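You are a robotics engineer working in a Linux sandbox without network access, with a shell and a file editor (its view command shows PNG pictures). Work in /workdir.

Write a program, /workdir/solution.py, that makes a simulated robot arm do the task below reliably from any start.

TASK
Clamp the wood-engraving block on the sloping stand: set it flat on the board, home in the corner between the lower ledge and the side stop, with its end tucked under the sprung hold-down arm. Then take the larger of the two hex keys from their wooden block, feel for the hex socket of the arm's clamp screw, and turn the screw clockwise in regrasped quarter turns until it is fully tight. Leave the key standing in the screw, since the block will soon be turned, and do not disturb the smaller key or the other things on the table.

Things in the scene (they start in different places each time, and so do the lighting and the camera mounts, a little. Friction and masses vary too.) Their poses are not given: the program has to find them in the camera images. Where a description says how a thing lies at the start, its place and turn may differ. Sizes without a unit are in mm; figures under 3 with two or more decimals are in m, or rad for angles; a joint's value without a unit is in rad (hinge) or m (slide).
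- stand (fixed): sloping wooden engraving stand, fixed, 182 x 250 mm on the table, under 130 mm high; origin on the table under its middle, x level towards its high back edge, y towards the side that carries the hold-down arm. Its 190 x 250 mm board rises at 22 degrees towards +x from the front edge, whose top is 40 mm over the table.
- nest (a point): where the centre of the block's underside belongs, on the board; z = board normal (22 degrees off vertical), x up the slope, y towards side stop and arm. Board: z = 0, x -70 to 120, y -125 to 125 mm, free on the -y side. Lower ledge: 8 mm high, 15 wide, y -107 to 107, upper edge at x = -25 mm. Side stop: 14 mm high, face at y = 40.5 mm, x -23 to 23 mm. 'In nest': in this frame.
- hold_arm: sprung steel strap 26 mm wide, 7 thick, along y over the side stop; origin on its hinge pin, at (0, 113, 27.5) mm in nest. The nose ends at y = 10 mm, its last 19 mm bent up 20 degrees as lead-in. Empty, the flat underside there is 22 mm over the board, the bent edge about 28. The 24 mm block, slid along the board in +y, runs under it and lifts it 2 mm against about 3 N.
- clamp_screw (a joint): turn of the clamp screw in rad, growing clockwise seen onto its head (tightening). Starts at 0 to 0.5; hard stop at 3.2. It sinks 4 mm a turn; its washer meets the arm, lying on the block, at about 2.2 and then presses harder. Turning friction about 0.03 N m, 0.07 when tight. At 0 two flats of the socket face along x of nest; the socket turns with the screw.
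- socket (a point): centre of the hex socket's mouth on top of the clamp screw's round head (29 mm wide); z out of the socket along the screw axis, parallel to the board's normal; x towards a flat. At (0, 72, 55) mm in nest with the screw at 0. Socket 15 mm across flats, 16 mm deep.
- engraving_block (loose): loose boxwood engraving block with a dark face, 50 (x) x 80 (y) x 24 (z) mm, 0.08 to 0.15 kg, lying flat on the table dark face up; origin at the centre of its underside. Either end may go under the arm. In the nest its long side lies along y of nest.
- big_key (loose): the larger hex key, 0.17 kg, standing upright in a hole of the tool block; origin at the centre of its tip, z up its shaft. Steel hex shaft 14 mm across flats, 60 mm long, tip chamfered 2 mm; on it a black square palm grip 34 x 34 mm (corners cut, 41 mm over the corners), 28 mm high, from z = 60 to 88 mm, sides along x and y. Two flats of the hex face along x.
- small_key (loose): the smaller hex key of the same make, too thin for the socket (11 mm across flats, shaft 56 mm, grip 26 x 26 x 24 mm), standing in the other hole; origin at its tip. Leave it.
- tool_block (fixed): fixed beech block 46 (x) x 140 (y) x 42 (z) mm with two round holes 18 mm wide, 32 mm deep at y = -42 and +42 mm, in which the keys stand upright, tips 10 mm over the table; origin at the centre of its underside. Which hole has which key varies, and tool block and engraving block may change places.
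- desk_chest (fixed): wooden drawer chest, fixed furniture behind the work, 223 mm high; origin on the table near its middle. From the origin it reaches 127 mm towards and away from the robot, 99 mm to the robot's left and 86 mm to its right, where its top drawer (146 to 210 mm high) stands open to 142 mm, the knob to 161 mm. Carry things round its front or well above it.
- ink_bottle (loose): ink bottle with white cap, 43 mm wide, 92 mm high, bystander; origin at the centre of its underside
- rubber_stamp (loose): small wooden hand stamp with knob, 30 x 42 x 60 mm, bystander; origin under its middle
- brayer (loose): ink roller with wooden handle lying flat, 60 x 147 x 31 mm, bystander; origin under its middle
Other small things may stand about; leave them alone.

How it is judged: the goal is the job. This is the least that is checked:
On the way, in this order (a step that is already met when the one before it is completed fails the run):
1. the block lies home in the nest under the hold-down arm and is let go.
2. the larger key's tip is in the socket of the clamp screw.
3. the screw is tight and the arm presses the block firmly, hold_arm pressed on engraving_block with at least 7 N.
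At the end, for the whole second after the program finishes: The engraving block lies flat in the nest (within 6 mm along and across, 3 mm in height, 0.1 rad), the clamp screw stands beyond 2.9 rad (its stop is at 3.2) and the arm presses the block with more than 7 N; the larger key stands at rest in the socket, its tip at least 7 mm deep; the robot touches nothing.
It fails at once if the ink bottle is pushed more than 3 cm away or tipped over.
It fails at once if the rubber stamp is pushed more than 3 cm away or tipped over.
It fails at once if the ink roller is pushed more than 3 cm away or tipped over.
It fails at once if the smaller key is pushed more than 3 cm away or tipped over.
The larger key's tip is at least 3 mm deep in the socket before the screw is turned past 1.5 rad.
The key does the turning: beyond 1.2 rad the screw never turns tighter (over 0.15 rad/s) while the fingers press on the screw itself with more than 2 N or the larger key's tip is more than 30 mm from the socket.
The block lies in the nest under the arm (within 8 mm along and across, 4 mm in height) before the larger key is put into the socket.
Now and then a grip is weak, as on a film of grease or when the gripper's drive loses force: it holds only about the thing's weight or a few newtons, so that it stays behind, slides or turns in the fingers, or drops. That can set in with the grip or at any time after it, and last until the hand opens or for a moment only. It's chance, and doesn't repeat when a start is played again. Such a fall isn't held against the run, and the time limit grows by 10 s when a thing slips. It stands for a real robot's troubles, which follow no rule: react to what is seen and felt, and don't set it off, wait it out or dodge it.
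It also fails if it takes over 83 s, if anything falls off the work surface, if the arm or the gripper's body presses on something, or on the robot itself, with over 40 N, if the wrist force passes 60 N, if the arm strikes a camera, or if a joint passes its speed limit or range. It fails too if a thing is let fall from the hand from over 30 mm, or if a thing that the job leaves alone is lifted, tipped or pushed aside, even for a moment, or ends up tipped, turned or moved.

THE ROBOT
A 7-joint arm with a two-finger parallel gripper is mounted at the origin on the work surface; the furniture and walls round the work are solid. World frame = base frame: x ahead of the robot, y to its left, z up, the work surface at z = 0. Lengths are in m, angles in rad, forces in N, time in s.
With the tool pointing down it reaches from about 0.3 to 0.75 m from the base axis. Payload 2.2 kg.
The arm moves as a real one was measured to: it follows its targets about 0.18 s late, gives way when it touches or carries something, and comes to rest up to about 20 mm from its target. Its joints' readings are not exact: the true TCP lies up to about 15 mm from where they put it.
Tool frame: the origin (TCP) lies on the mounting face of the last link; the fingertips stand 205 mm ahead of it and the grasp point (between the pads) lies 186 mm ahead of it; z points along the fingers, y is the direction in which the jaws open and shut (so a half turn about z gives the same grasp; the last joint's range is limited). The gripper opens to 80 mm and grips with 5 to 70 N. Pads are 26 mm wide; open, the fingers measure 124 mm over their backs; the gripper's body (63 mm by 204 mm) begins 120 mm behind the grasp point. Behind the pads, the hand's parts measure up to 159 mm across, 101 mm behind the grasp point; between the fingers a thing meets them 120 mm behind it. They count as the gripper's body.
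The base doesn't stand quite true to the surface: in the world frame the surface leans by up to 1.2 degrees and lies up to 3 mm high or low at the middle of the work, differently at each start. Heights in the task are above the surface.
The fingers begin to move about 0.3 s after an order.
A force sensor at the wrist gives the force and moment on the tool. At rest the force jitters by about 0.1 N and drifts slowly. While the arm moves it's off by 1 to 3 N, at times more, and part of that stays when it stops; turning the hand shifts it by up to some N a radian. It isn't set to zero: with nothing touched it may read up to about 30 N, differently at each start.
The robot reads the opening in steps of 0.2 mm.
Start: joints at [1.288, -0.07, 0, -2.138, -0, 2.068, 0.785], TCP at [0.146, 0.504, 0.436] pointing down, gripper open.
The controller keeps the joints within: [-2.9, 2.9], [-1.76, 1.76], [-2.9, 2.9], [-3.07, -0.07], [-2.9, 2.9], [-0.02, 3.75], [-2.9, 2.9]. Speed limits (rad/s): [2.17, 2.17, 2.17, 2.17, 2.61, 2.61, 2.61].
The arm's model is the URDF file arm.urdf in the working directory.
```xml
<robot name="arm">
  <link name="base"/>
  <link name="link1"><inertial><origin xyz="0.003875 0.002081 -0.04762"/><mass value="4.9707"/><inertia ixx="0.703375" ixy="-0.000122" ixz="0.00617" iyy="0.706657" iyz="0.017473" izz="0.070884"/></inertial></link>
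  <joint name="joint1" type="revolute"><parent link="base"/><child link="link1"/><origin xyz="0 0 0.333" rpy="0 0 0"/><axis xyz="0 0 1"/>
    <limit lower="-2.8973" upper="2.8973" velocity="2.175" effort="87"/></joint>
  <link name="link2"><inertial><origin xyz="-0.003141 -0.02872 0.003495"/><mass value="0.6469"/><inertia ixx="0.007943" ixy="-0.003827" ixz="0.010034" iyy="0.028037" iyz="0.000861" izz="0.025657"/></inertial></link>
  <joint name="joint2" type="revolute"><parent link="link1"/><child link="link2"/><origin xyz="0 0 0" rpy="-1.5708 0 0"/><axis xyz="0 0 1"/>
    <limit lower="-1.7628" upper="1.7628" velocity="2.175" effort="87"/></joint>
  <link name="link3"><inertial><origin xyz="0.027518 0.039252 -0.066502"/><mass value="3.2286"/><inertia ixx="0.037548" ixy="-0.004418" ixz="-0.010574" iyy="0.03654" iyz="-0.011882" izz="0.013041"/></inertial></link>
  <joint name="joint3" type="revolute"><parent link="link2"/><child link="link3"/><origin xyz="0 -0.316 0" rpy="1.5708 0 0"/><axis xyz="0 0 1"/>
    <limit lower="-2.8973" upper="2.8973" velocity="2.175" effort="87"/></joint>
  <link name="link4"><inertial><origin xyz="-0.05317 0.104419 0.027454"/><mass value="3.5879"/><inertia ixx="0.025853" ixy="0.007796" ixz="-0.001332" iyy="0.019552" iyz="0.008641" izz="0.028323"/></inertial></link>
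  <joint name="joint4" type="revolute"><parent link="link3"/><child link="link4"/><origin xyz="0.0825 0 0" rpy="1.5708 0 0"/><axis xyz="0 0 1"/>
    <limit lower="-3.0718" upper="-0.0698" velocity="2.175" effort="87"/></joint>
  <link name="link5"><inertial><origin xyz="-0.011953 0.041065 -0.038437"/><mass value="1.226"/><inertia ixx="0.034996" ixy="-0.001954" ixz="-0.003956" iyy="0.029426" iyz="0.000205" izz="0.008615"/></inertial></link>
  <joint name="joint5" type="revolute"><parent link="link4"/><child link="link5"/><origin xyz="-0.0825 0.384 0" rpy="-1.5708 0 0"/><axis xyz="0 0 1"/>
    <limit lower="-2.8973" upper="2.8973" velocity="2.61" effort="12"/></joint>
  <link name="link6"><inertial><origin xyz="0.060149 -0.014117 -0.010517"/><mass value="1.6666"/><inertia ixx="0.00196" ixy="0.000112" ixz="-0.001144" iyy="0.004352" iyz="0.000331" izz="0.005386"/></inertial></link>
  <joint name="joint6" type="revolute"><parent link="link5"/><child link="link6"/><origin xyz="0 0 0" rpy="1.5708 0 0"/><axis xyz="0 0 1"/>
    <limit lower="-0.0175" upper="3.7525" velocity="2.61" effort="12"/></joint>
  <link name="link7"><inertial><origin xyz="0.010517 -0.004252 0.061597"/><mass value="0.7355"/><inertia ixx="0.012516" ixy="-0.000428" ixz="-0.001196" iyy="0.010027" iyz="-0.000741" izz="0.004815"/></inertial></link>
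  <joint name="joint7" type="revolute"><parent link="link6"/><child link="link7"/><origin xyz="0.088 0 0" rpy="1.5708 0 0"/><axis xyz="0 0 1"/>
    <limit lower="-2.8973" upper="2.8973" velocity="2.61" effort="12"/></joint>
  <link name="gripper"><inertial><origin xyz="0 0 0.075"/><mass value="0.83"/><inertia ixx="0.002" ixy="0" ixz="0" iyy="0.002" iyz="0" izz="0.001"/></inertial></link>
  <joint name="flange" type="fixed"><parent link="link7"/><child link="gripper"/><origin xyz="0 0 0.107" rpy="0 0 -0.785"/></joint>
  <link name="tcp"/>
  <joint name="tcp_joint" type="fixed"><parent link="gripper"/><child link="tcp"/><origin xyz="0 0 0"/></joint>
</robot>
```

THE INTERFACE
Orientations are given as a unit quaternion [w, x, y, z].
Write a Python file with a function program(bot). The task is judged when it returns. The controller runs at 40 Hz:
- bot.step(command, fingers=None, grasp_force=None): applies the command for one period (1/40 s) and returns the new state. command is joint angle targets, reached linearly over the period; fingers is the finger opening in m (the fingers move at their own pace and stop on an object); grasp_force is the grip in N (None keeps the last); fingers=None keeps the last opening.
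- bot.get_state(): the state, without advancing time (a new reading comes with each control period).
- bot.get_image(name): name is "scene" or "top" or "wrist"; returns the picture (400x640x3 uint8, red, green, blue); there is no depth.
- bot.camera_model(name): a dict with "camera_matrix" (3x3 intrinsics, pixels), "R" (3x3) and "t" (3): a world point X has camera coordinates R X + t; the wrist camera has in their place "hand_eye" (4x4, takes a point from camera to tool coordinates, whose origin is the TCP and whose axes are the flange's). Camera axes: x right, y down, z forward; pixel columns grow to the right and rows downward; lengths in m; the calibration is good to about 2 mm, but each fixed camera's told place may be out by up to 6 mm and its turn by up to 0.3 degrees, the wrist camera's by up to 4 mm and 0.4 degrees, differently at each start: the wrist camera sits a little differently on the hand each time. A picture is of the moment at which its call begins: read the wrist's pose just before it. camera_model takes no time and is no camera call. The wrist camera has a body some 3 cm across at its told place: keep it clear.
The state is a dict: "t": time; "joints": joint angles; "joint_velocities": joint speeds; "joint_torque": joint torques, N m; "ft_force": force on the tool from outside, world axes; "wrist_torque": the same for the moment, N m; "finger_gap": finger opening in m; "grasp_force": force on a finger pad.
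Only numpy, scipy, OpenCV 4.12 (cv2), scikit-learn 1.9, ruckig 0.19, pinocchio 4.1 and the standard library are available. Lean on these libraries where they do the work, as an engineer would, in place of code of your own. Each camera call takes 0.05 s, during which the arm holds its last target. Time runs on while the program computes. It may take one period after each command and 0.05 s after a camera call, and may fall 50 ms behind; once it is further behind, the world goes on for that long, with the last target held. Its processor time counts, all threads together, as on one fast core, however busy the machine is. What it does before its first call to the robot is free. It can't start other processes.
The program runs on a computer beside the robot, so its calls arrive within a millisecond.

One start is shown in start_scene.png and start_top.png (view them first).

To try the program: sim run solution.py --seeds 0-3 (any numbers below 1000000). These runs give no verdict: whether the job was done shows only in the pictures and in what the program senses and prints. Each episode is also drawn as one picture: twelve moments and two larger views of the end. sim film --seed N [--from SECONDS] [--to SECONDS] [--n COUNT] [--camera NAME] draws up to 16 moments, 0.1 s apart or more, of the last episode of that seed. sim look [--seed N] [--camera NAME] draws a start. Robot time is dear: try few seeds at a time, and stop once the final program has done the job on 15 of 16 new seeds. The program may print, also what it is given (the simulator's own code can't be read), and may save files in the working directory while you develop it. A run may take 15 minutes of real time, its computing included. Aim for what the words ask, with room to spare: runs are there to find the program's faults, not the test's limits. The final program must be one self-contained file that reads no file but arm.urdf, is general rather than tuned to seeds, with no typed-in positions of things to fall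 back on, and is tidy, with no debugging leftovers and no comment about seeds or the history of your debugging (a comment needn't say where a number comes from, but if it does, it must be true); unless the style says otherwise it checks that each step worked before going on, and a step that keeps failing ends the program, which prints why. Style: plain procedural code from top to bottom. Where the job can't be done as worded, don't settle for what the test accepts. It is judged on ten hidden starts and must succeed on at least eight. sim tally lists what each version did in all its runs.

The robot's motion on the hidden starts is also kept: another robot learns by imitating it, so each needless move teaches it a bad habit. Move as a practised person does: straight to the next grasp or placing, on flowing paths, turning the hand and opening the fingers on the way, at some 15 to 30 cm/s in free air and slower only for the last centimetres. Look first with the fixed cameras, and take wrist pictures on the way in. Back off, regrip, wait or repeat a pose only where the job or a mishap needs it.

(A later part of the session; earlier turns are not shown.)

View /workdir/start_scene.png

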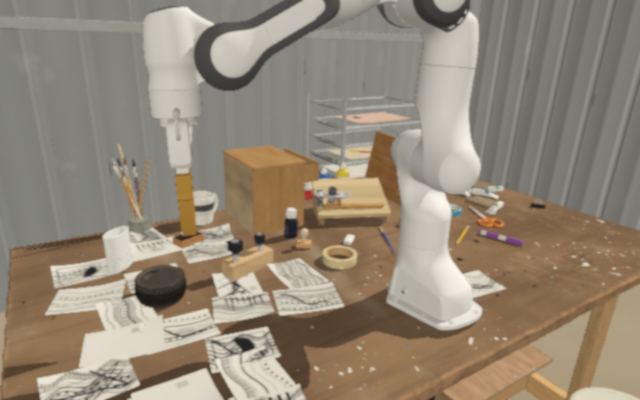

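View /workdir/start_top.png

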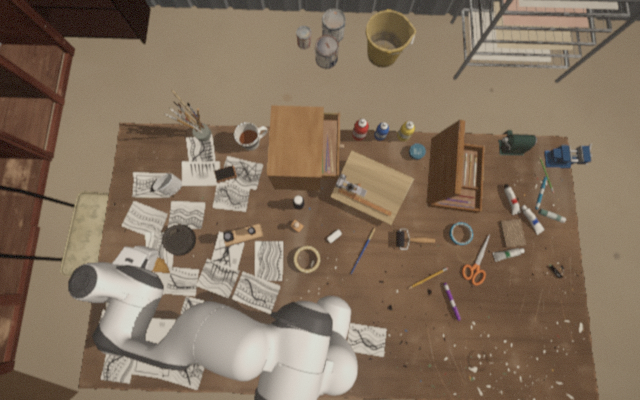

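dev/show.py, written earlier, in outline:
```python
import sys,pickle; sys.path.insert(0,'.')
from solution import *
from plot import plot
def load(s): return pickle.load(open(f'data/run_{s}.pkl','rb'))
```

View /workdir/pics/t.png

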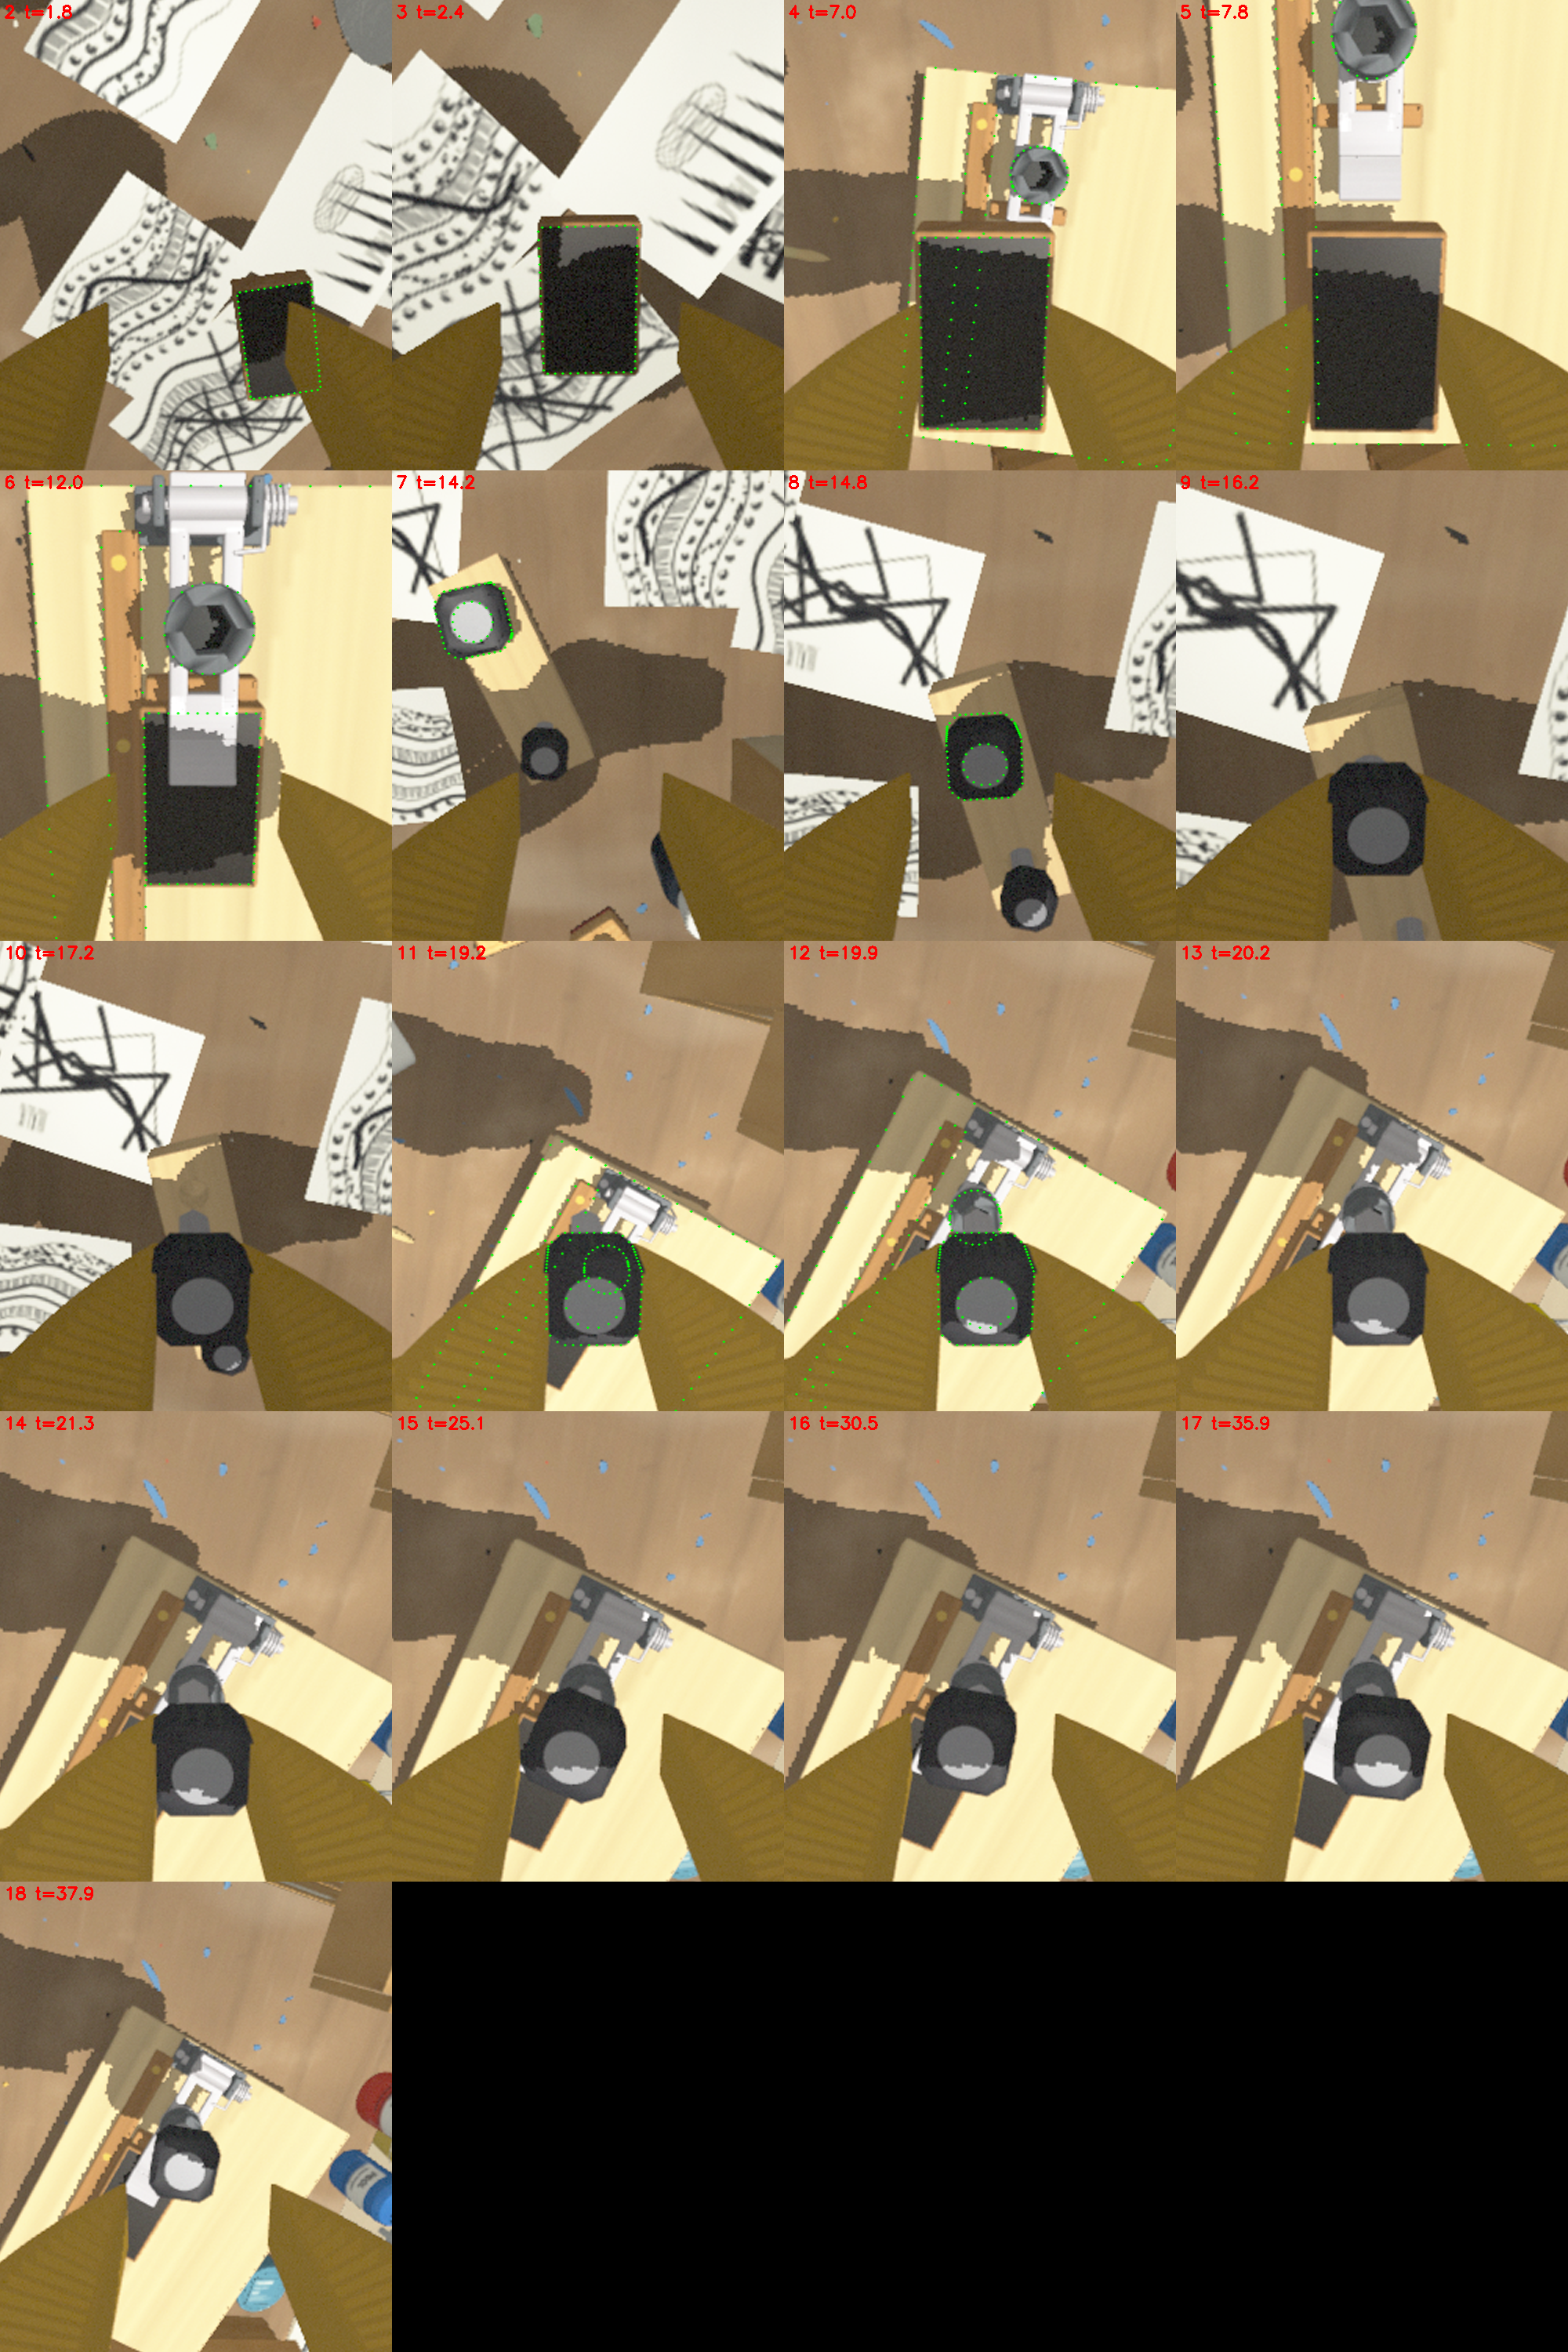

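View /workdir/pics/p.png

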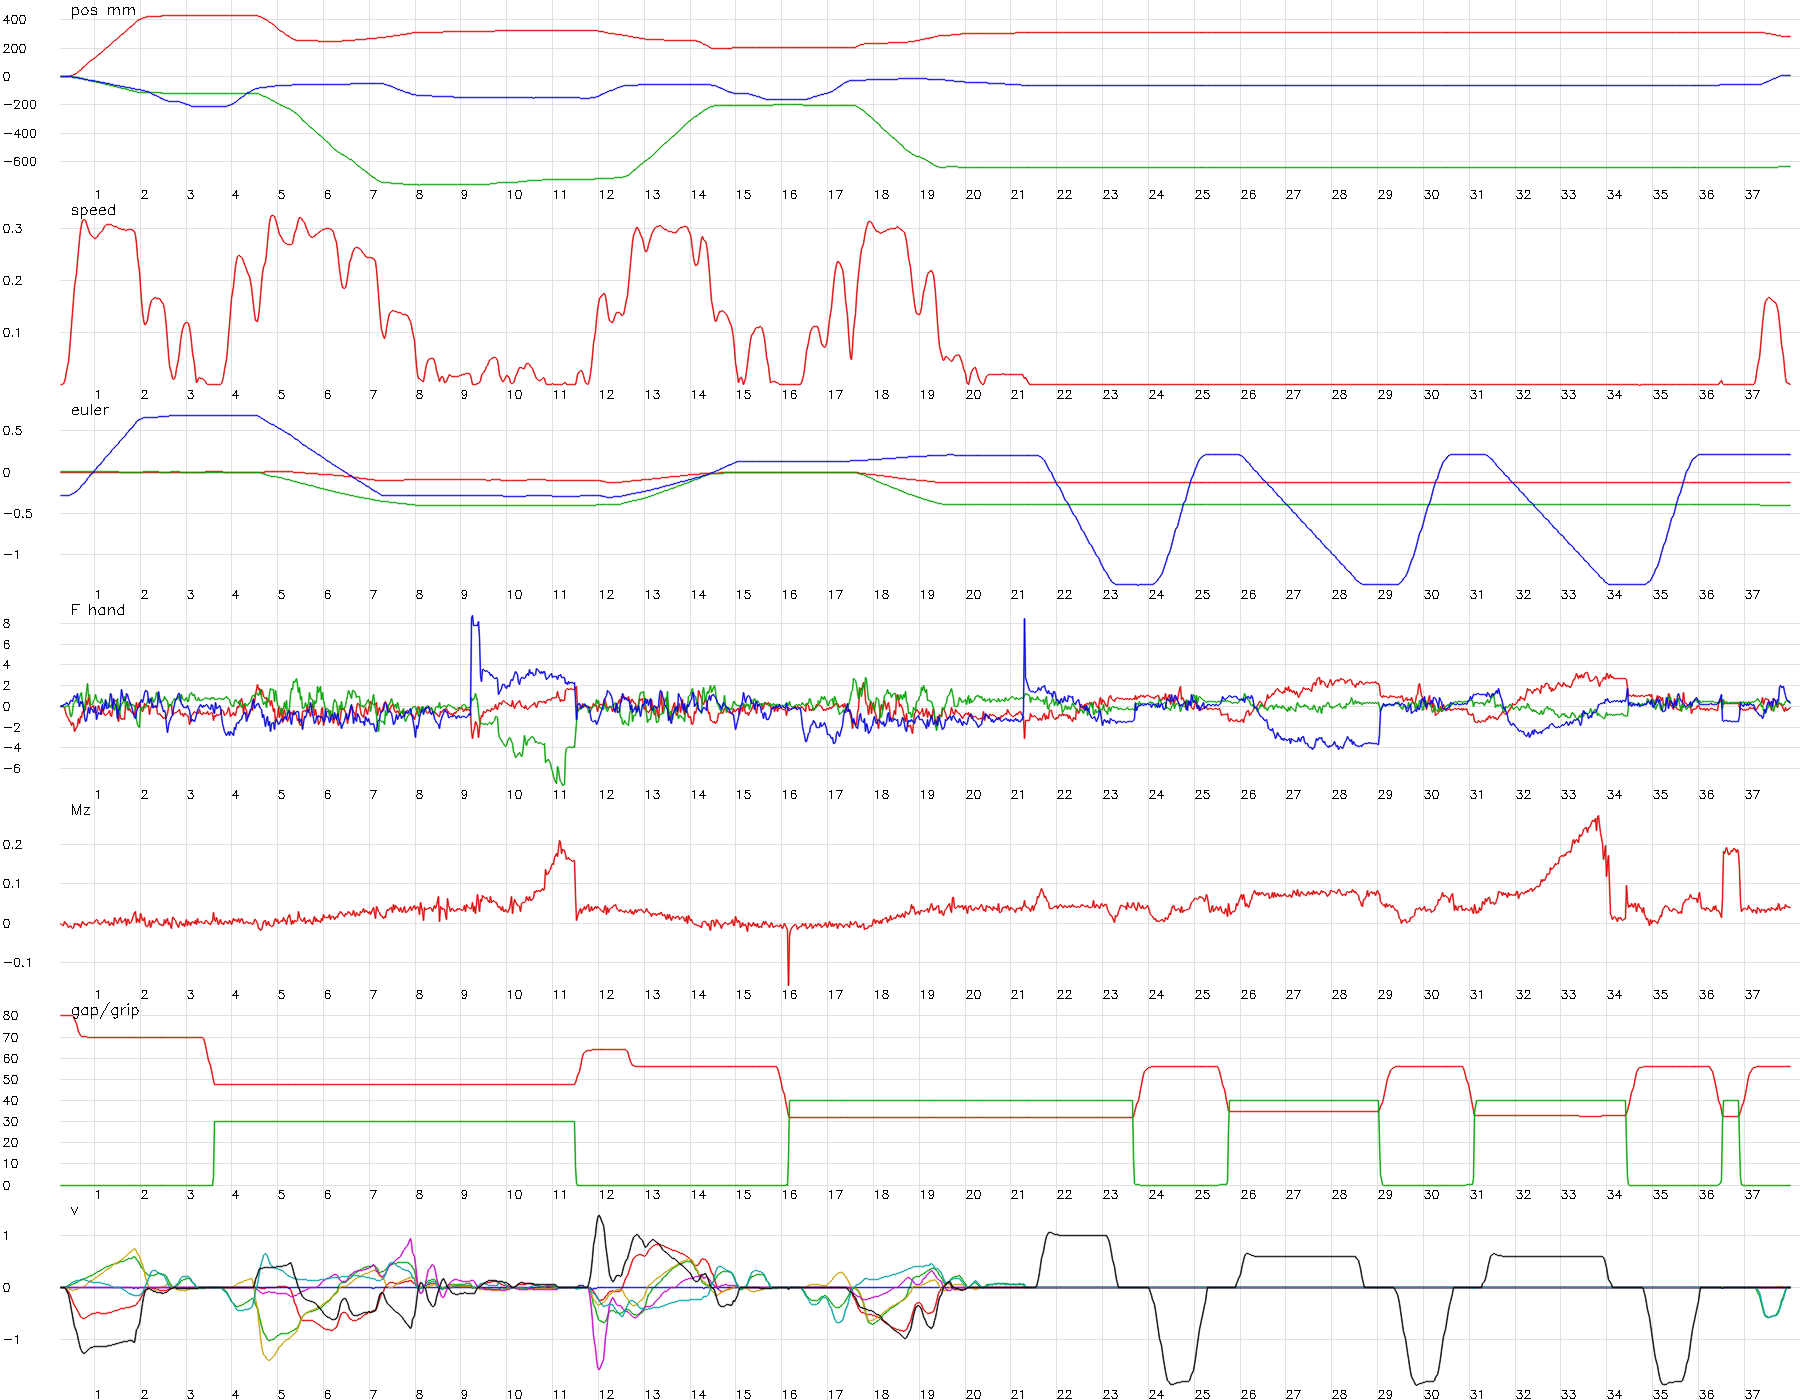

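```bash
cd /workdir; python3 dev/show.py 3 20 38; sim film --seed 3 --from 31 --to 35 --n 16 --camera wrist; python3 - <<'E'
import sys; sys.path.insert(0,'dev')
from show import *
L=load(3)
ims=[cv2.resize((255*(L['pics'][i][2][150:310,260:420]/255.)**.6).astype(np.uint8),None,fx=3,fy=3,interpolation=cv2.INTER_CUBIC) for i in (9,10,12,13,14,15,16,17)]
cv2.imwrite('pics/t.png',np.vstack([np.hstack(ims[:4]),np.hstack(ims[4:])])[...,::-1])
E
```

View /workdir/pics/p.png

View /workdir/pics/t.png

View /workdir/pics/film_45_3.png

```text
picture: /workdir/pics/part_0_3.png
```

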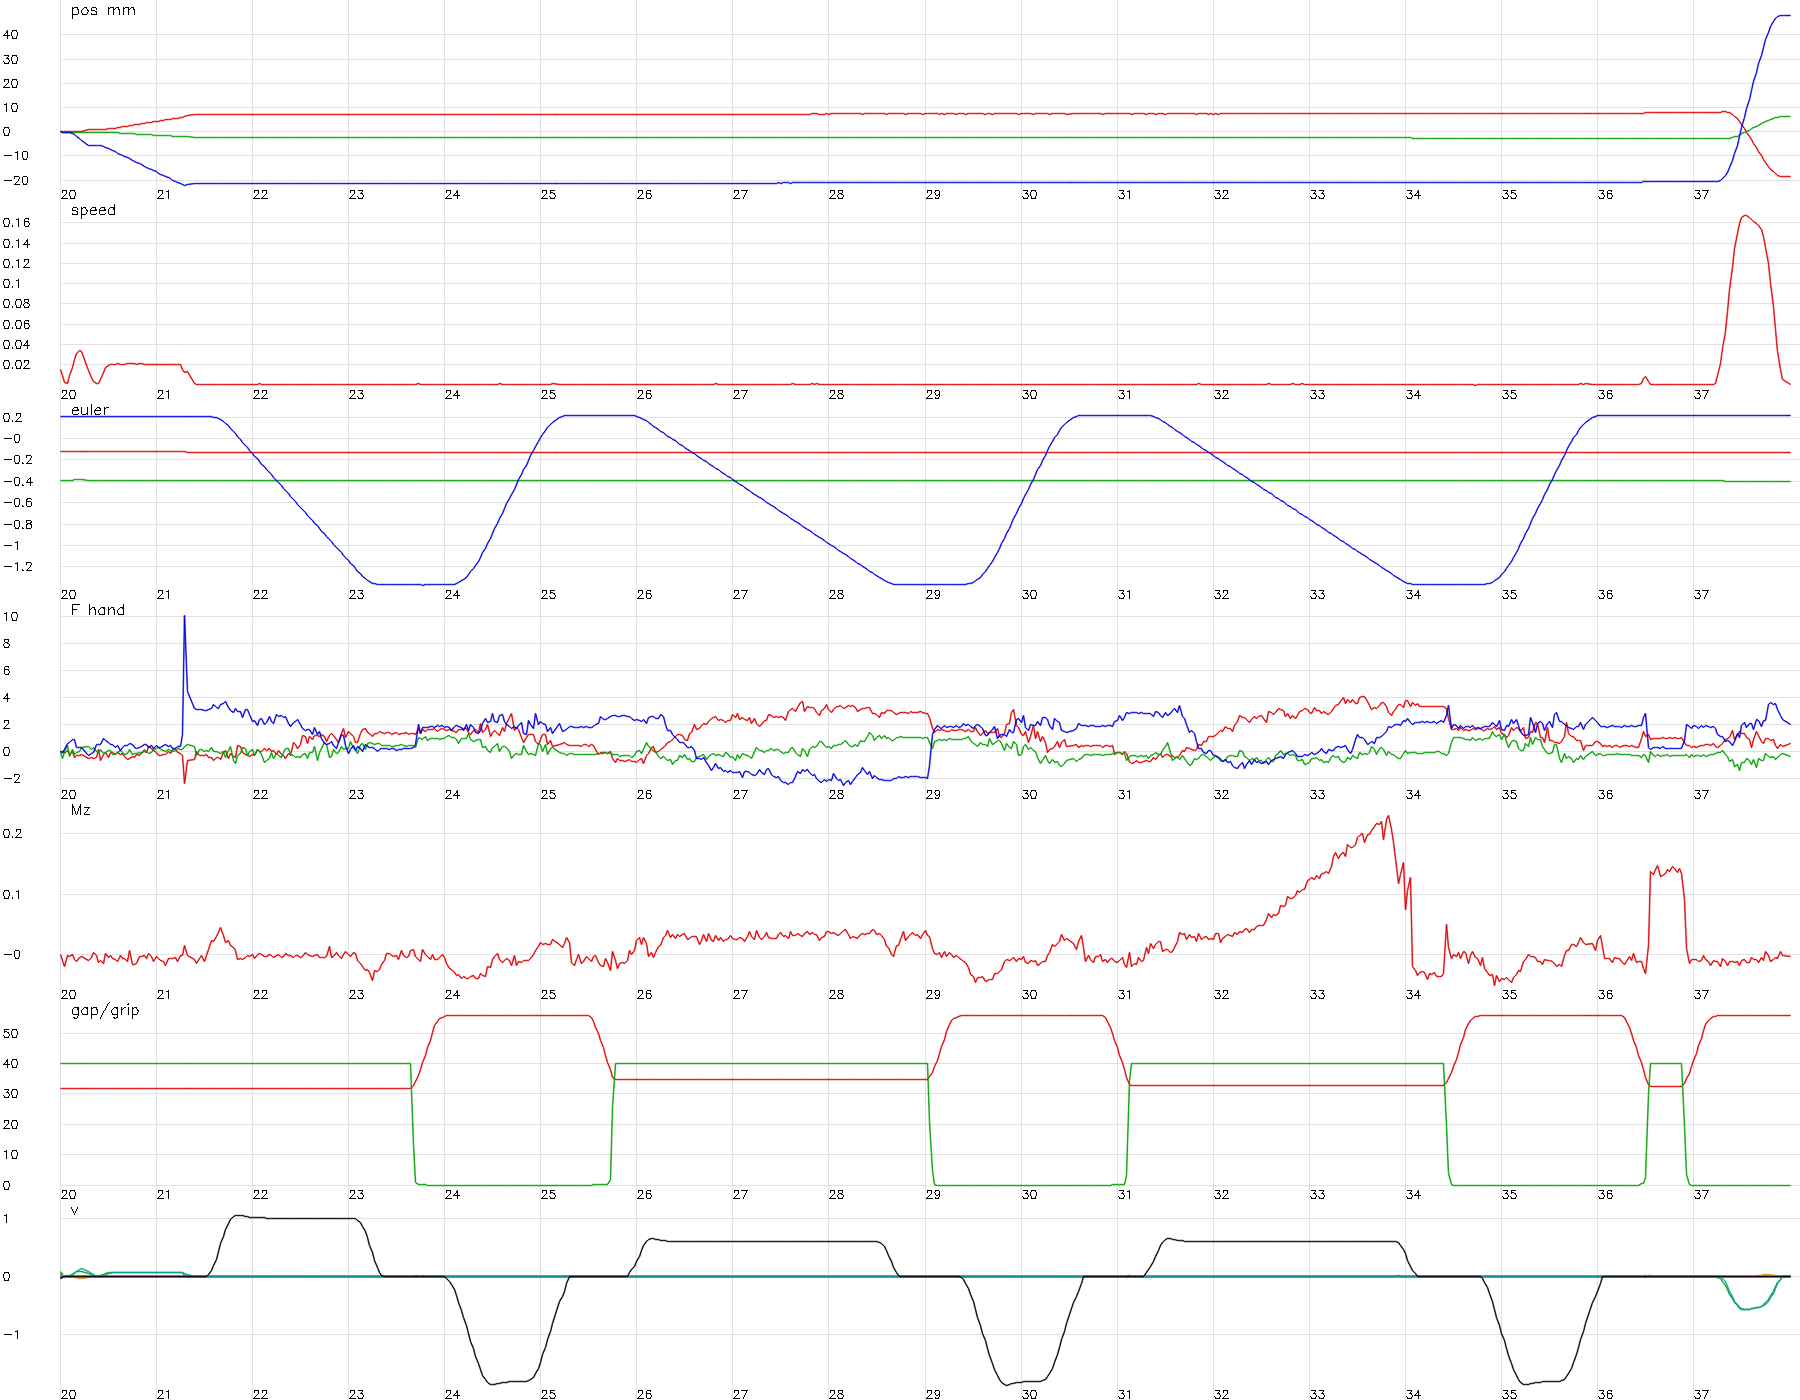

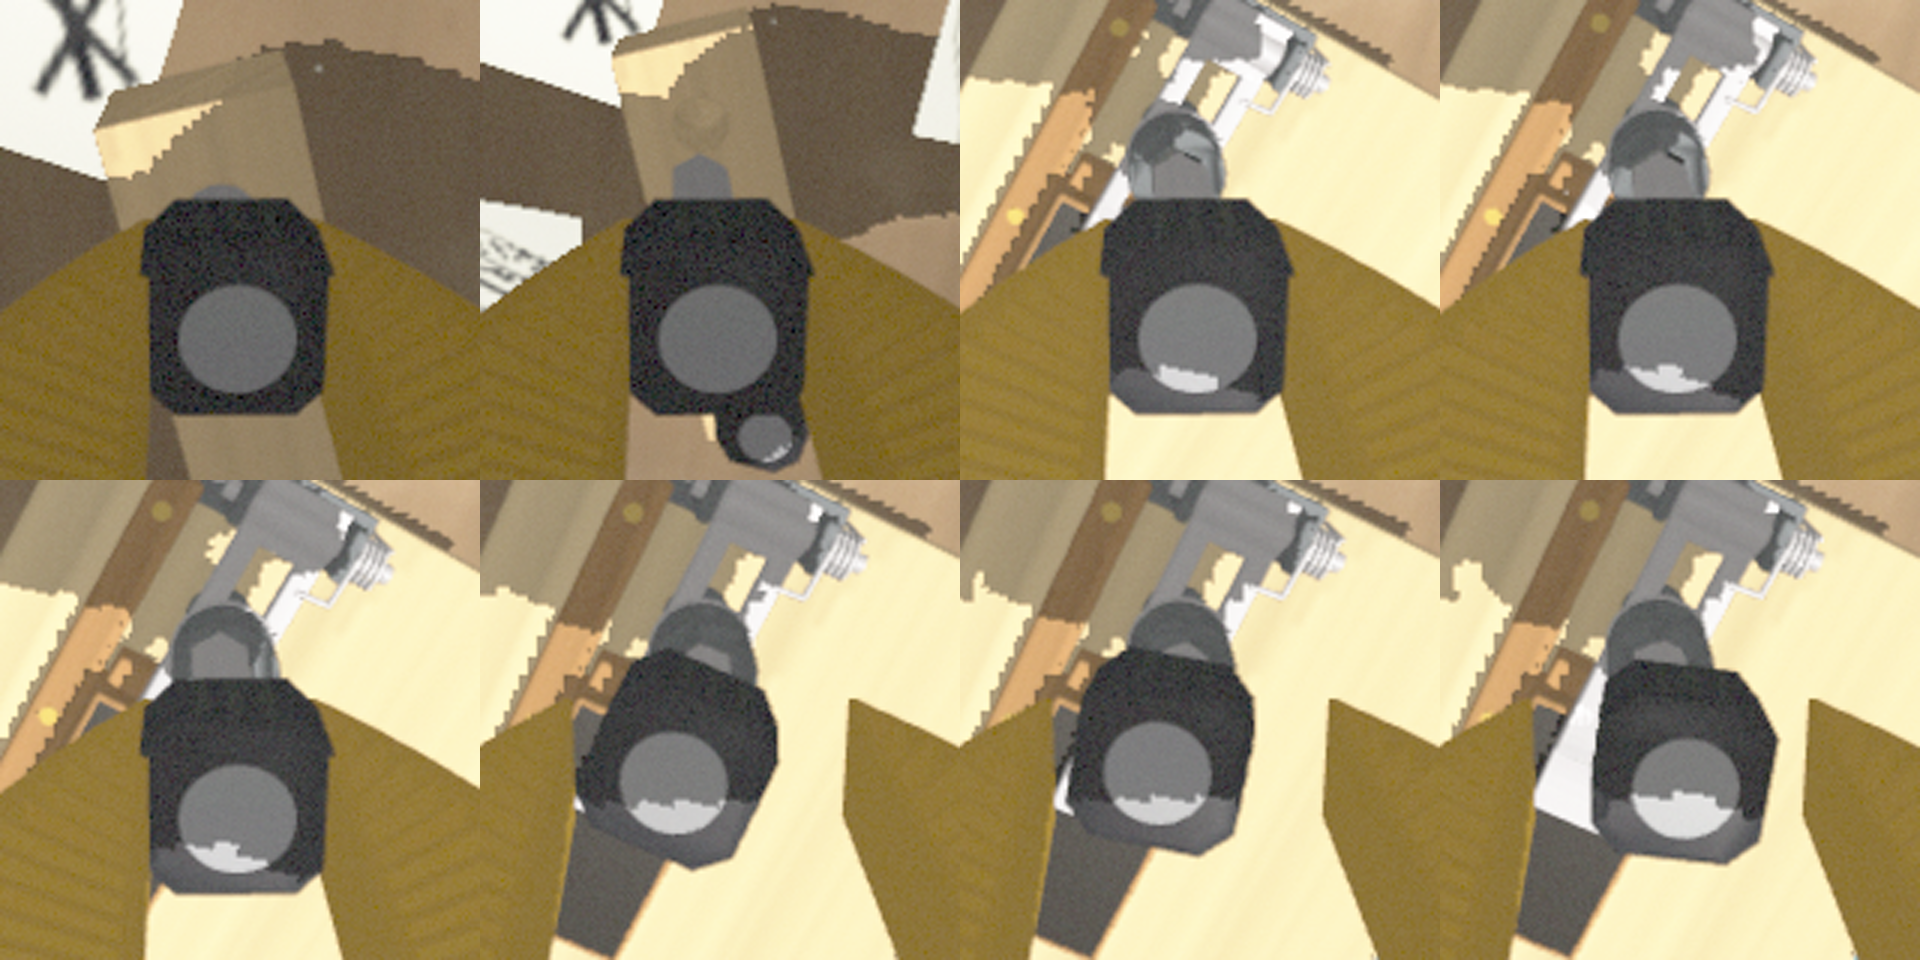

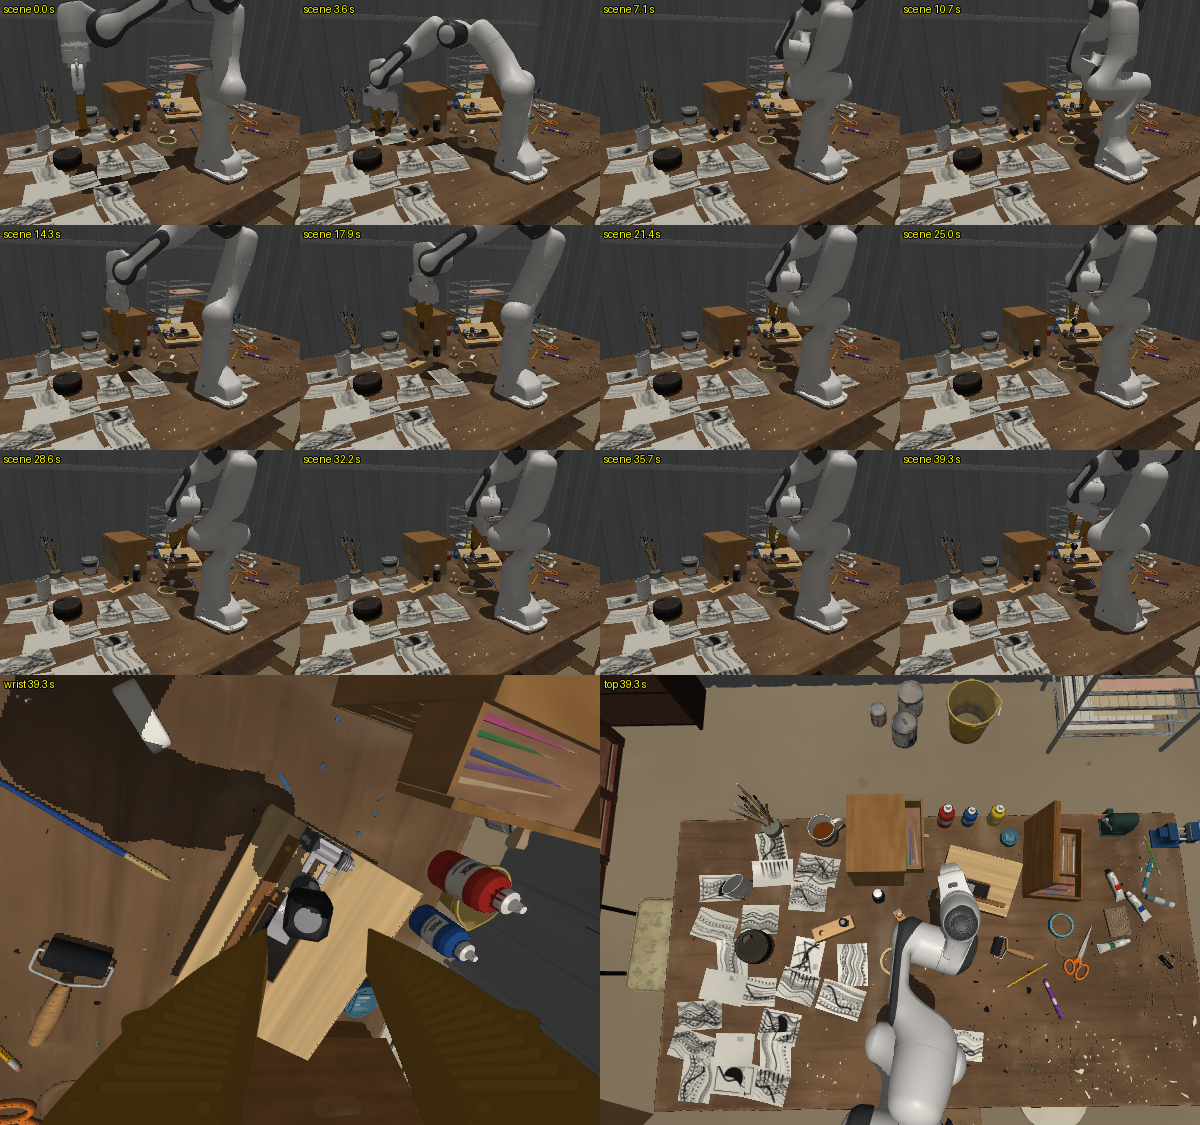

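```bash
cd /workdir; cat > dev/a9.py <<'E'
from show import *
np.set_printoptions(precision=2,suppress=True,linewidth=170,floatmode='fixed',sign=' ')
L=load(3); F=L['fits']
def V(k,P,h): return SimpleNamespace(features=features(L['pics'][k][2]),P=P,hand=h)
def km(r,zc,cut,half=17,hx=17):
    c=[(sx*min(x,hx),sy*y) for sx in(-1,1) for sy in(-1,1) for x,y in((half,cut),(cut,half))]
    return [(prism(c,60,88),DARK,2),(prism(polygon(r,24),zc),LIGHT,2)]
for k,P,m,T0,T,q,h in F:
    if k in (7,8):
        v=V(k,P,h); print(k)
        for cut in (11.5,12):
            T1,q=refine(v,km(11,88,cut)[:1],T,(.02,.02,.02,.002,.002,.3)); print(' grip',cut,offset(T,T1),q)
        for r in (10.5,10.75,11,11.25):
            T1,q=refine(v,km(r,88.3,12)[1:],T,(.02,.02,.02,.002,.002,.3)); print(' cap',r,offset(T,T1),q)
    if k==12 and len(m)==2:
        v=V(10,P@h,np.eye(4)); print('in hand'); G=shift(0,0,-80)
        T1,q=fit(v,km(11,88,12,hx=16)[:1],G,(.02,.02,.02,.002,.002,.003),9); print(' grip',offset(np.eye(4),T1),q)
        for r in (10.5,10.75,11,11.25):
            T1,q=fit(v,km(r,88.3,12)[1:],G,(.02,.02,.02,.002,.002,.003),9); print(' cap',r,offset(np.eye(4),T1),q)
        for ph in (0,np.pi/6):
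            sh=[(prism(polygon(8.08,6,ph),2,20),GREY,1)]
            T2,q=refine(v,sh,G,(.003,.003,.0001,.002,.002,.003)); print(' tip',ph,offset(np.eye(4),T2),q)
            T2,q=refine(v,sh+km(11,88.3,12,hx=16),G,(.003,.01,.01,.03,.01,.003)); print(' all',ph,offset(np.eye(4),T2),pin.log3(T2[:3,:3])*57,q)
    if m[0][0].shape==(4,3) and len(m)==1:
        v=V(k,P,h)
        for a in (0,.25,.5):
            T1,q=refine(v,[(grid([-23.5+a,23.5-a],[-38.5+a,38.5-a],24),DARK,4)],T,(.02,.02,.02,.03,.03,.3)); print('block',k,a,offset(T,T1),pin.log3((inv(T)@T1)[:3,:3])*57,q)
print(np.array([s[1]['joints'] for s in L['steps']])[::40])
E
python3 dev/a9.py
```

```text
block 2 0 [ 0.17 -0.07  0.04] [-0.13 -0.30  0.05] 0.7005133
block 2 0.25 [-0.21  1.22  2.51] [ 0.06 -0.44  0.01] 0.69784594
block 2 0.5 [-0.66  2.48  4.99] [ 0.16 -0.42 -0.01] 0.69834125
block 3 0 [ 0.07  0.54  0.80] [ 0.68 -0.40  0.02] 0.87020504
block 3 0.25 [ 0.08  1.30  2.67] [ 0.86 -0.45  0.10] 0.88709676
block 3 0.5 [ 0.17  1.86  4.14] [ 0.88 -0.53  0.24] 0.9354839
block 4 0 [ 0.24 -0.36 -0.44] [-0.57 -0.63 -0.20] 0.983871
block 4 0.25 [ 0.17  0.48  1.35] [-0.15 -0.69 -0.16] 0.983871
block 4 0.5 [ 0.14  1.30  3.04] [ 0.30 -0.87 -0.15] 0.983871
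block 6 0 [-0.08 -0.27 -0.32] [-0.59  0.21 -0.07] 0.8760733
block 6 0.25 [-0.18  0.62  1.57] [-0.27  0.14 -0.06] 0.87585187
block 6 0.5 [-0.27  1.52  3.47] [ 0.07  0.09 -0.04] 0.8758698
7
 grip 11.5 [ 0.03 -0.07 -0.08] 0.98913044
 grip 12 [-0.07  0.06 -1.68] 0.8804348
 cap 10.5 [-0.05  0.62  0.49] 1.0
 cap 10.75 [-0.42  1.32 -5.51] 1.0
 cap 11 [ -0.81   2.01 -11.64] 1.0
 cap 11.25 [ -1.16   2.69 -17.41] 1.0
8
 grip 11.5 [ 0.15 -0.29 -0.80] 0.8369565
 grip 12 [ 0.37 -1.34 -3.20] 0.8586956
 cap 10.5 [-0.26  0.96  4.85] 1.0
 cap 10.75 [-0.06 -0.77  0.19] 1.0
 cap 11 [ 0.15 -2.55 -4.63] 1.0
 cap 11.25 [ 0.35 -4.39 -9.53] 1.0
in hand
 grip [  0.39  -1.24 -82.57] 0.60227275
 cap 10.5 [ -0.04   1.62 -76.09] 1.0
 cap 10.75 [  0.19  -0.31 -79.75] 1.0
 cap 11 [  0.43  -2.19 -83.35] 1.0
 cap 11.25 [  0.65  -4.03 -86.89] 1.0
 tip 0 [  0.51   0.37 -80.00] 0.64609706
 all 0 [  0.70  -0.31 -82.09] [ 0.79 -0.23 -0.00] 0.64806265
 tip 0.5235987755982988 [  0.27   0.75 -80.00] 0.6043339
 all 0.5235987755982988 [  0.35   0.30 -81.68] [ 1.08 -0.02 -0.01] 0.6257627
[[ 1.29 -0.07 -0.00 -2.14  0.00  2.07  0.79]
 [ 0.92  0.10 -0.00 -2.06  0.00  2.16 -0.05]
 [ 0.60  0.56 -0.00 -1.60 -0.00  2.16 -0.85]
 [ 0.59  0.69 -0.00 -1.61  0.00  2.30 -0.89]
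 [ 0.59  0.55  0.00 -1.58 -0.00  2.13 -0.89]
 [ 0.58 -0.19 -0.00 -2.47 -0.09  2.37 -0.56]
 [-0.08 -0.59 -0.00 -2.87 -0.03  2.53 -0.89]
 [-0.54 -0.28 -0.00 -2.68  0.26  2.75 -1.29]
 [-0.47  0.02 -0.00 -2.60  0.72  2.98 -1.68]
 [-0.45  0.06 -0.00 -2.58  0.79  3.01 -1.73]
 [-0.39  0.05 -0.00 -2.61  0.76  3.04 -1.65]
 [-0.36  0.04 -0.00 -2.63  0.74  3.06 -1.60]
 [-0.45 -0.29  0.00 -2.75  0.21  2.85 -1.16]
 [ 0.15 -0.52  0.00 -2.80 -0.15  2.48 -0.37]
 [ 0.72 -0.20  0.00 -2.47 -0.02  2.27 -0.05]
 [ 0.71 -0.00  0.00 -2.52 -0.00  2.52 -0.20]
 [ 0.71 -0.01  0.00 -2.52 -0.00  2.50 -0.20]
 [ 0.66 -0.24  0.00 -2.40 -0.03  2.17 -0.25]
 [ 0.02 -0.69  0.00 -2.82 -0.12  2.38 -0.88]
 [-0.30 -0.48  0.00 -2.80  0.01  2.72 -1.32]
 [-0.30 -0.39  0.00 -2.79  0.01  2.81 -1.33]
 [-0.30 -0.36  0.00 -2.79  0.01  2.84 -1.08]
 [-0.30 -0.36  0.00 -2.79  0.01  2.84 -0.08]
 [-0.30 -0.36  0.00 -2.79  0.01  2.84  0.25]
 [-0.30 -0.36  0.00 -2.79  0.01  2.84 -0.96]
 [-0.30 -0.36  0.00 -2.79  0.01  2.84 -1.34]
 [-0.30 -0.36  0.00 -2.79  0.01  2.84 -0.77]
 [-0.30 -0.36  0.00 -2.79  0.01  2.84 -0.17]
 [-0.30 -0.36  0.00 -2.79  0.01  2.84  0.24]
 [-0.30 -0.36  0.00 -2.79  0.01  2.84 -0.42]
 [-0.30 -0.36  0.00 -2.79  0.01  2.84 -1.34]
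 [-0.30 -0.36  0.00 -2.79  0.01  2.84 -0.96]
 [-0.30 -0.36  0.00 -2.79  0.01  2.84 -0.37]
 [-0.30 -0.36  0.00 -2.79  0.01  2.84  0.22]
 [-0.30 -0.36 -0.00 -2.79  0.01  2.84  0.15]
 [-0.30 -0.36  0.00 -2.79  0.01  2.84 -1.34]
 [-0.30 -0.36 -0.00 -2.79  0.01  2.84 -1.34]]
```

```bash
cd /workdir; cat > dev/a10.py <<'E'
from show import *
np.set_printoptions(precision=2,suppress=True,linewidth=170,floatmode='fixed',sign=' ')
def ik3(hand,q,q3):
    wanted=hand@TOOL_IN_HAND
    for _ in range(200):
        tool=hand_pose(q)@TOOL_IN_HAND
        e=np.r_[wanted[:3,3]-tool[:3,3],pin.log3(wanted[:3,:3]@tool[:3,:3].T),q3-q[2]]
        J=np.vstack([jacobian(q),np.eye(7)[2]]); d=np.linalg.solve(J.T@J+1e-4*np.eye(7),J.T@e); q=q+d*min(1,.1/(abs(d).max()+1e-9))
    return q,norm(e),np.linalg.svd(J)[1][-1],np.linalg.svd(J[:6])[1][-1]
for x,y,yaw in((.48,-.15,-.1),(.48,-.15,-.55),(.48,-.24,-.1),(.48,-.24,-.55),(.58,-.24,-.1),(.58,-.15,-.55),(.58,-.24,-.55)):
    N=pose((x,y,0),(0,0,yaw))@NEST_IN_STAND@pose(rotvec=(0,-.03,0))
    print(x,y,yaw)
    for q3 in(-1,-.5,0,.5,1):
        print('  ',q3,*['%s %.3f %.3f %.3f |'%ik3(N@shift(0,yy,31),np.array([-.3-q3,-.2,q3,-2.6,0,2.7,-1]),q3) for yy in(-38,0)])
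E
python3 dev/a10.py
```

```text
0.48 -0.15 -0.1
   -1 [ 0.61 -0.13 -1.00 -2.80  0.42  3.12 -1.51] 0.000 0.013 0.024 | [ 0.58 -0.16 -1.00 -2.85 -0.13  3.16 -0.99] 0.000 0.017 0.033 |
   -0.5 [ 0.19 -0.07 -0.50 -2.75  0.82  3.07 -1.81] 0.000 0.034 0.035 | [ 0.27 -0.10 -0.50 -2.81  0.66  3.13 -1.59] 0.000 0.022 0.026 |
   0 [-0.30 -0.06 -0.00 -2.74  0.93  3.04 -1.90] 0.000 0.056 0.056 | [-0.20 -0.08 -0.00 -2.78  0.89  3.09 -1.77] 0.000 0.044 0.044 |
   0.5 [-0.79 -0.06  0.50 -2.72  1.01  3.02 -1.96] 0.000 0.077 0.078 | [-0.68 -0.09  0.50 -2.76  1.02  3.06 -1.86] 0.000 0.066 0.066 |
   1 [-1.28 -0.10  1.00 -2.71  1.11  2.98 -2.03] 0.000 0.086 0.088 | [-1.17 -0.13  1.00 -2.74  1.16  3.00 -1.96] 0.000 0.086 0.090 |
0.48 -0.15 -0.55
   -1 [ 0.47 -0.15 -1.00 -2.76 -1.20  3.01  0.38] 0.000 0.088 0.091 | [ 0.58 -0.13 -1.00 -2.73 -1.17  2.97  0.46] 0.000 0.092 0.096 |
   -0.5 [-0.02 -0.11 -0.50 -2.78 -1.04  3.07  0.26] 0.000 0.061 0.062 | [ 0.09 -0.09 -0.50 -2.75 -1.05  3.03  0.37] 0.000 0.072 0.072 |
   0 [-0.50 -0.10 -0.00 -2.81 -0.87  3.11  0.13] 0.000 0.038 0.040 | [-0.40 -0.08  0.00 -2.77 -0.94  3.07  0.29] 0.000 0.049 0.050 |
   0.5 [-0.92 -0.13  0.50 -2.86 -0.49  3.16 -0.16] 0.000 0.017 0.027 | [-0.87 -0.10  0.50 -2.79 -0.75  3.10  0.15] 0.000 0.027 0.030 |
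   1 [-1.19 -0.17  1.00 -2.86  0.45  3.16 -0.86] 0.000 0.024 0.041 | [-1.22 -0.17  1.00 -2.85 -0.07  3.15 -0.37] 0.000 0.015 0.031 |
0.48 -0.24 -0.1
   -1 [ 0.49  0.08 -1.00 -2.57  1.01  2.88 -2.14] 0.000 0.046 0.048 | [ 0.57 -0.00 -1.00 -2.65  0.91  2.98 -1.99] 0.000 0.031 0.031 |
   -0.5 [-0.02  0.04 -0.50 -2.58  0.94  2.91 -2.09] 0.000 0.070 0.071 | [ 0.07 -0.00 -0.50 -2.65  0.91  2.98 -1.99] 0.000 0.055 0.055 |
   0 [-0.52  0.04 -0.00 -2.59  0.89  2.93 -2.06] 0.000 0.091 0.092 | [-0.43 -0.00 -0.00 -2.65  0.91  2.98 -1.99] 0.000 0.076 0.076 |
   0.5 [-1.02  0.04  0.50 -2.60  0.85  2.94 -2.03] 0.000 0.106 0.106 | [-0.93 -0.00  0.50 -2.65  0.91  2.98 -1.99] 0.000 0.094 0.094 |
   1 [-1.53  0.06  1.00 -2.61  0.77  2.97 -1.97] 0.000 0.062 0.064 | [-1.43 -0.00  1.00 -2.65  0.91  2.98 -2.00] 0.000 0.070 0.070 |
0.48 -0.24 -0.55
   -1 [ 0.39 -0.02 -1.00 -2.75 -0.35  3.15 -0.49] 0.000 0.018 0.018 | [ 0.44 -0.01 -1.00 -2.72 -0.58  3.13 -0.21] 0.000 0.029 0.029 |
   -0.5 [-0.08 -0.02 -0.50 -2.76 -0.22  3.16 -0.59] 0.000 0.029 0.029 | [-0.05 -0.01 -0.50 -2.73 -0.55  3.13 -0.24] 0.000 0.048 0.048 |
   0 [-0.56 -0.02 -0.00 -2.76 -0.12  3.16 -0.67] 0.000 0.035 0.036 | [-0.54 -0.01  0.00 -2.73 -0.52  3.14 -0.26] 0.000 0.038 0.038 |
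   0.5 [-1.03 -0.02  0.50 -2.76  0.00  3.16 -0.76] 0.000 0.022 0.022 | [-1.04 -0.01  0.50 -2.73 -0.49  3.14 -0.29] 0.000 0.021 0.021 |
   1 [-1.49 -0.03  1.00 -2.76  0.19  3.16 -0.91] 0.000 0.014 0.014 | [-1.52 -0.02  1.00 -2.74 -0.38  3.15 -0.37] 0.000 0.008 0.009 |
0.58 -0.24 -0.1
   -1 [ 0.53  0.43 -1.00 -2.27  1.22  2.65 -2.10] 0.000 0.100 0.123 | [ 0.62  0.39 -1.00 -2.32  1.20  2.72 -2.04] 0.000 0.088 0.108 |
   -0.5 [ 0.06  0.27 -0.50 -2.31  0.93  2.83 -1.94] 0.000 0.104 0.115 | [ 0.14  0.24 -0.50 -2.36  0.91  2.88 -1.87] 0.000 0.090 0.099 |
   0 [-0.45  0.23 -0.00 -2.35  0.67  2.92 -1.76] 0.000 0.113 0.125 | [-0.38  0.20 -0.00 -2.40  0.65  2.96 -1.68] 0.000 0.099 0.110 |
   0.5 [-0.99  0.25  0.50 -2.38  0.28  2.98 -1.47] 0.000 0.086 0.117 | [-0.92  0.22  0.50 -2.43  0.26  3.01 -1.39] 0.000 0.075 0.103 |
   1 [-1.60  0.47  1.00 -2.34 -0.72  2.90 -0.73] 0.000 0.044 0.105 | [-1.55  0.42  1.00 -2.39 -0.75  2.94 -0.63] 0.000 0.038 0.091 |
0.58 -0.15 -0.55
   -1 [ 0.82  0.23 -1.00 -2.56  0.39  3.06 -0.75] 0.000 0.013 0.049 | [ 0.89  0.28 -1.00 -2.52  0.38  3.03 -0.66] 0.000 0.016 0.061 |
   -0.5 [ 0.17  0.12 -0.50 -2.56 -0.45  3.06 -0.11] 0.000 0.067 0.079 | [ 0.25  0.15 -0.50 -2.51 -0.48  3.02 -0.00] 0.000 0.078 0.092 |
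   0 [-0.36  0.11 -0.00 -2.53 -0.69  3.02  0.08] 0.000 0.074 0.079 | [-0.28  0.14  0.00 -2.48 -0.73  2.98  0.18] 0.000 0.087 0.093 |
   0.5 [-0.88  0.14  0.50 -2.50 -0.88  2.98  0.22] 0.000 0.062 0.067 | [-0.79  0.16  0.50 -2.46 -0.92  2.92  0.32] 0.000 0.076 0.081 |
   1 [-1.38  0.24  1.00 -2.47 -1.12  2.87  0.38] 0.000 0.057 0.068 | [-1.29  0.28  1.00 -2.42 -1.15  2.80  0.47] 0.000 0.069 0.082 |
0.58 -0.24 -0.55
   -1 [ 0.68  0.40 -1.00 -2.39  1.01  2.91 -1.40] 0.000 0.052 0.084 | [ 0.75  0.42 -1.00 -2.38  0.95  2.91 -1.28] 0.000 0.050 0.089 |
   -0.5 [ 0.11  0.21 -0.50 -2.47  0.28  3.06 -0.86] 0.000 0.045 0.074 | [ 0.16  0.22 -0.50 -2.46  0.10  3.05 -0.64] 0.000 0.051 0.084 |
   0 [-0.48  0.18  0.00 -2.47 -0.33  3.06 -0.40] 0.000 0.075 0.097 | [-0.42  0.19  0.00 -2.44 -0.46  3.03 -0.21] 0.000 0.082 0.100 |
   0.5 [-1.03  0.22  0.50 -2.42 -0.75  3.00 -0.08] 0.000 0.061 0.075 | [-0.96  0.23  0.50 -2.39 -0.82  2.96  0.06] 0.000 0.071 0.084 |
   1 [-1.54  0.38  1.00 -2.37 -1.15  2.83  0.19] 0.000 0.069 0.092 | [-1.45  0.39  1.00 -2.34 -1.18  2.79  0.29] 0.000 0.078 0.100 |
```

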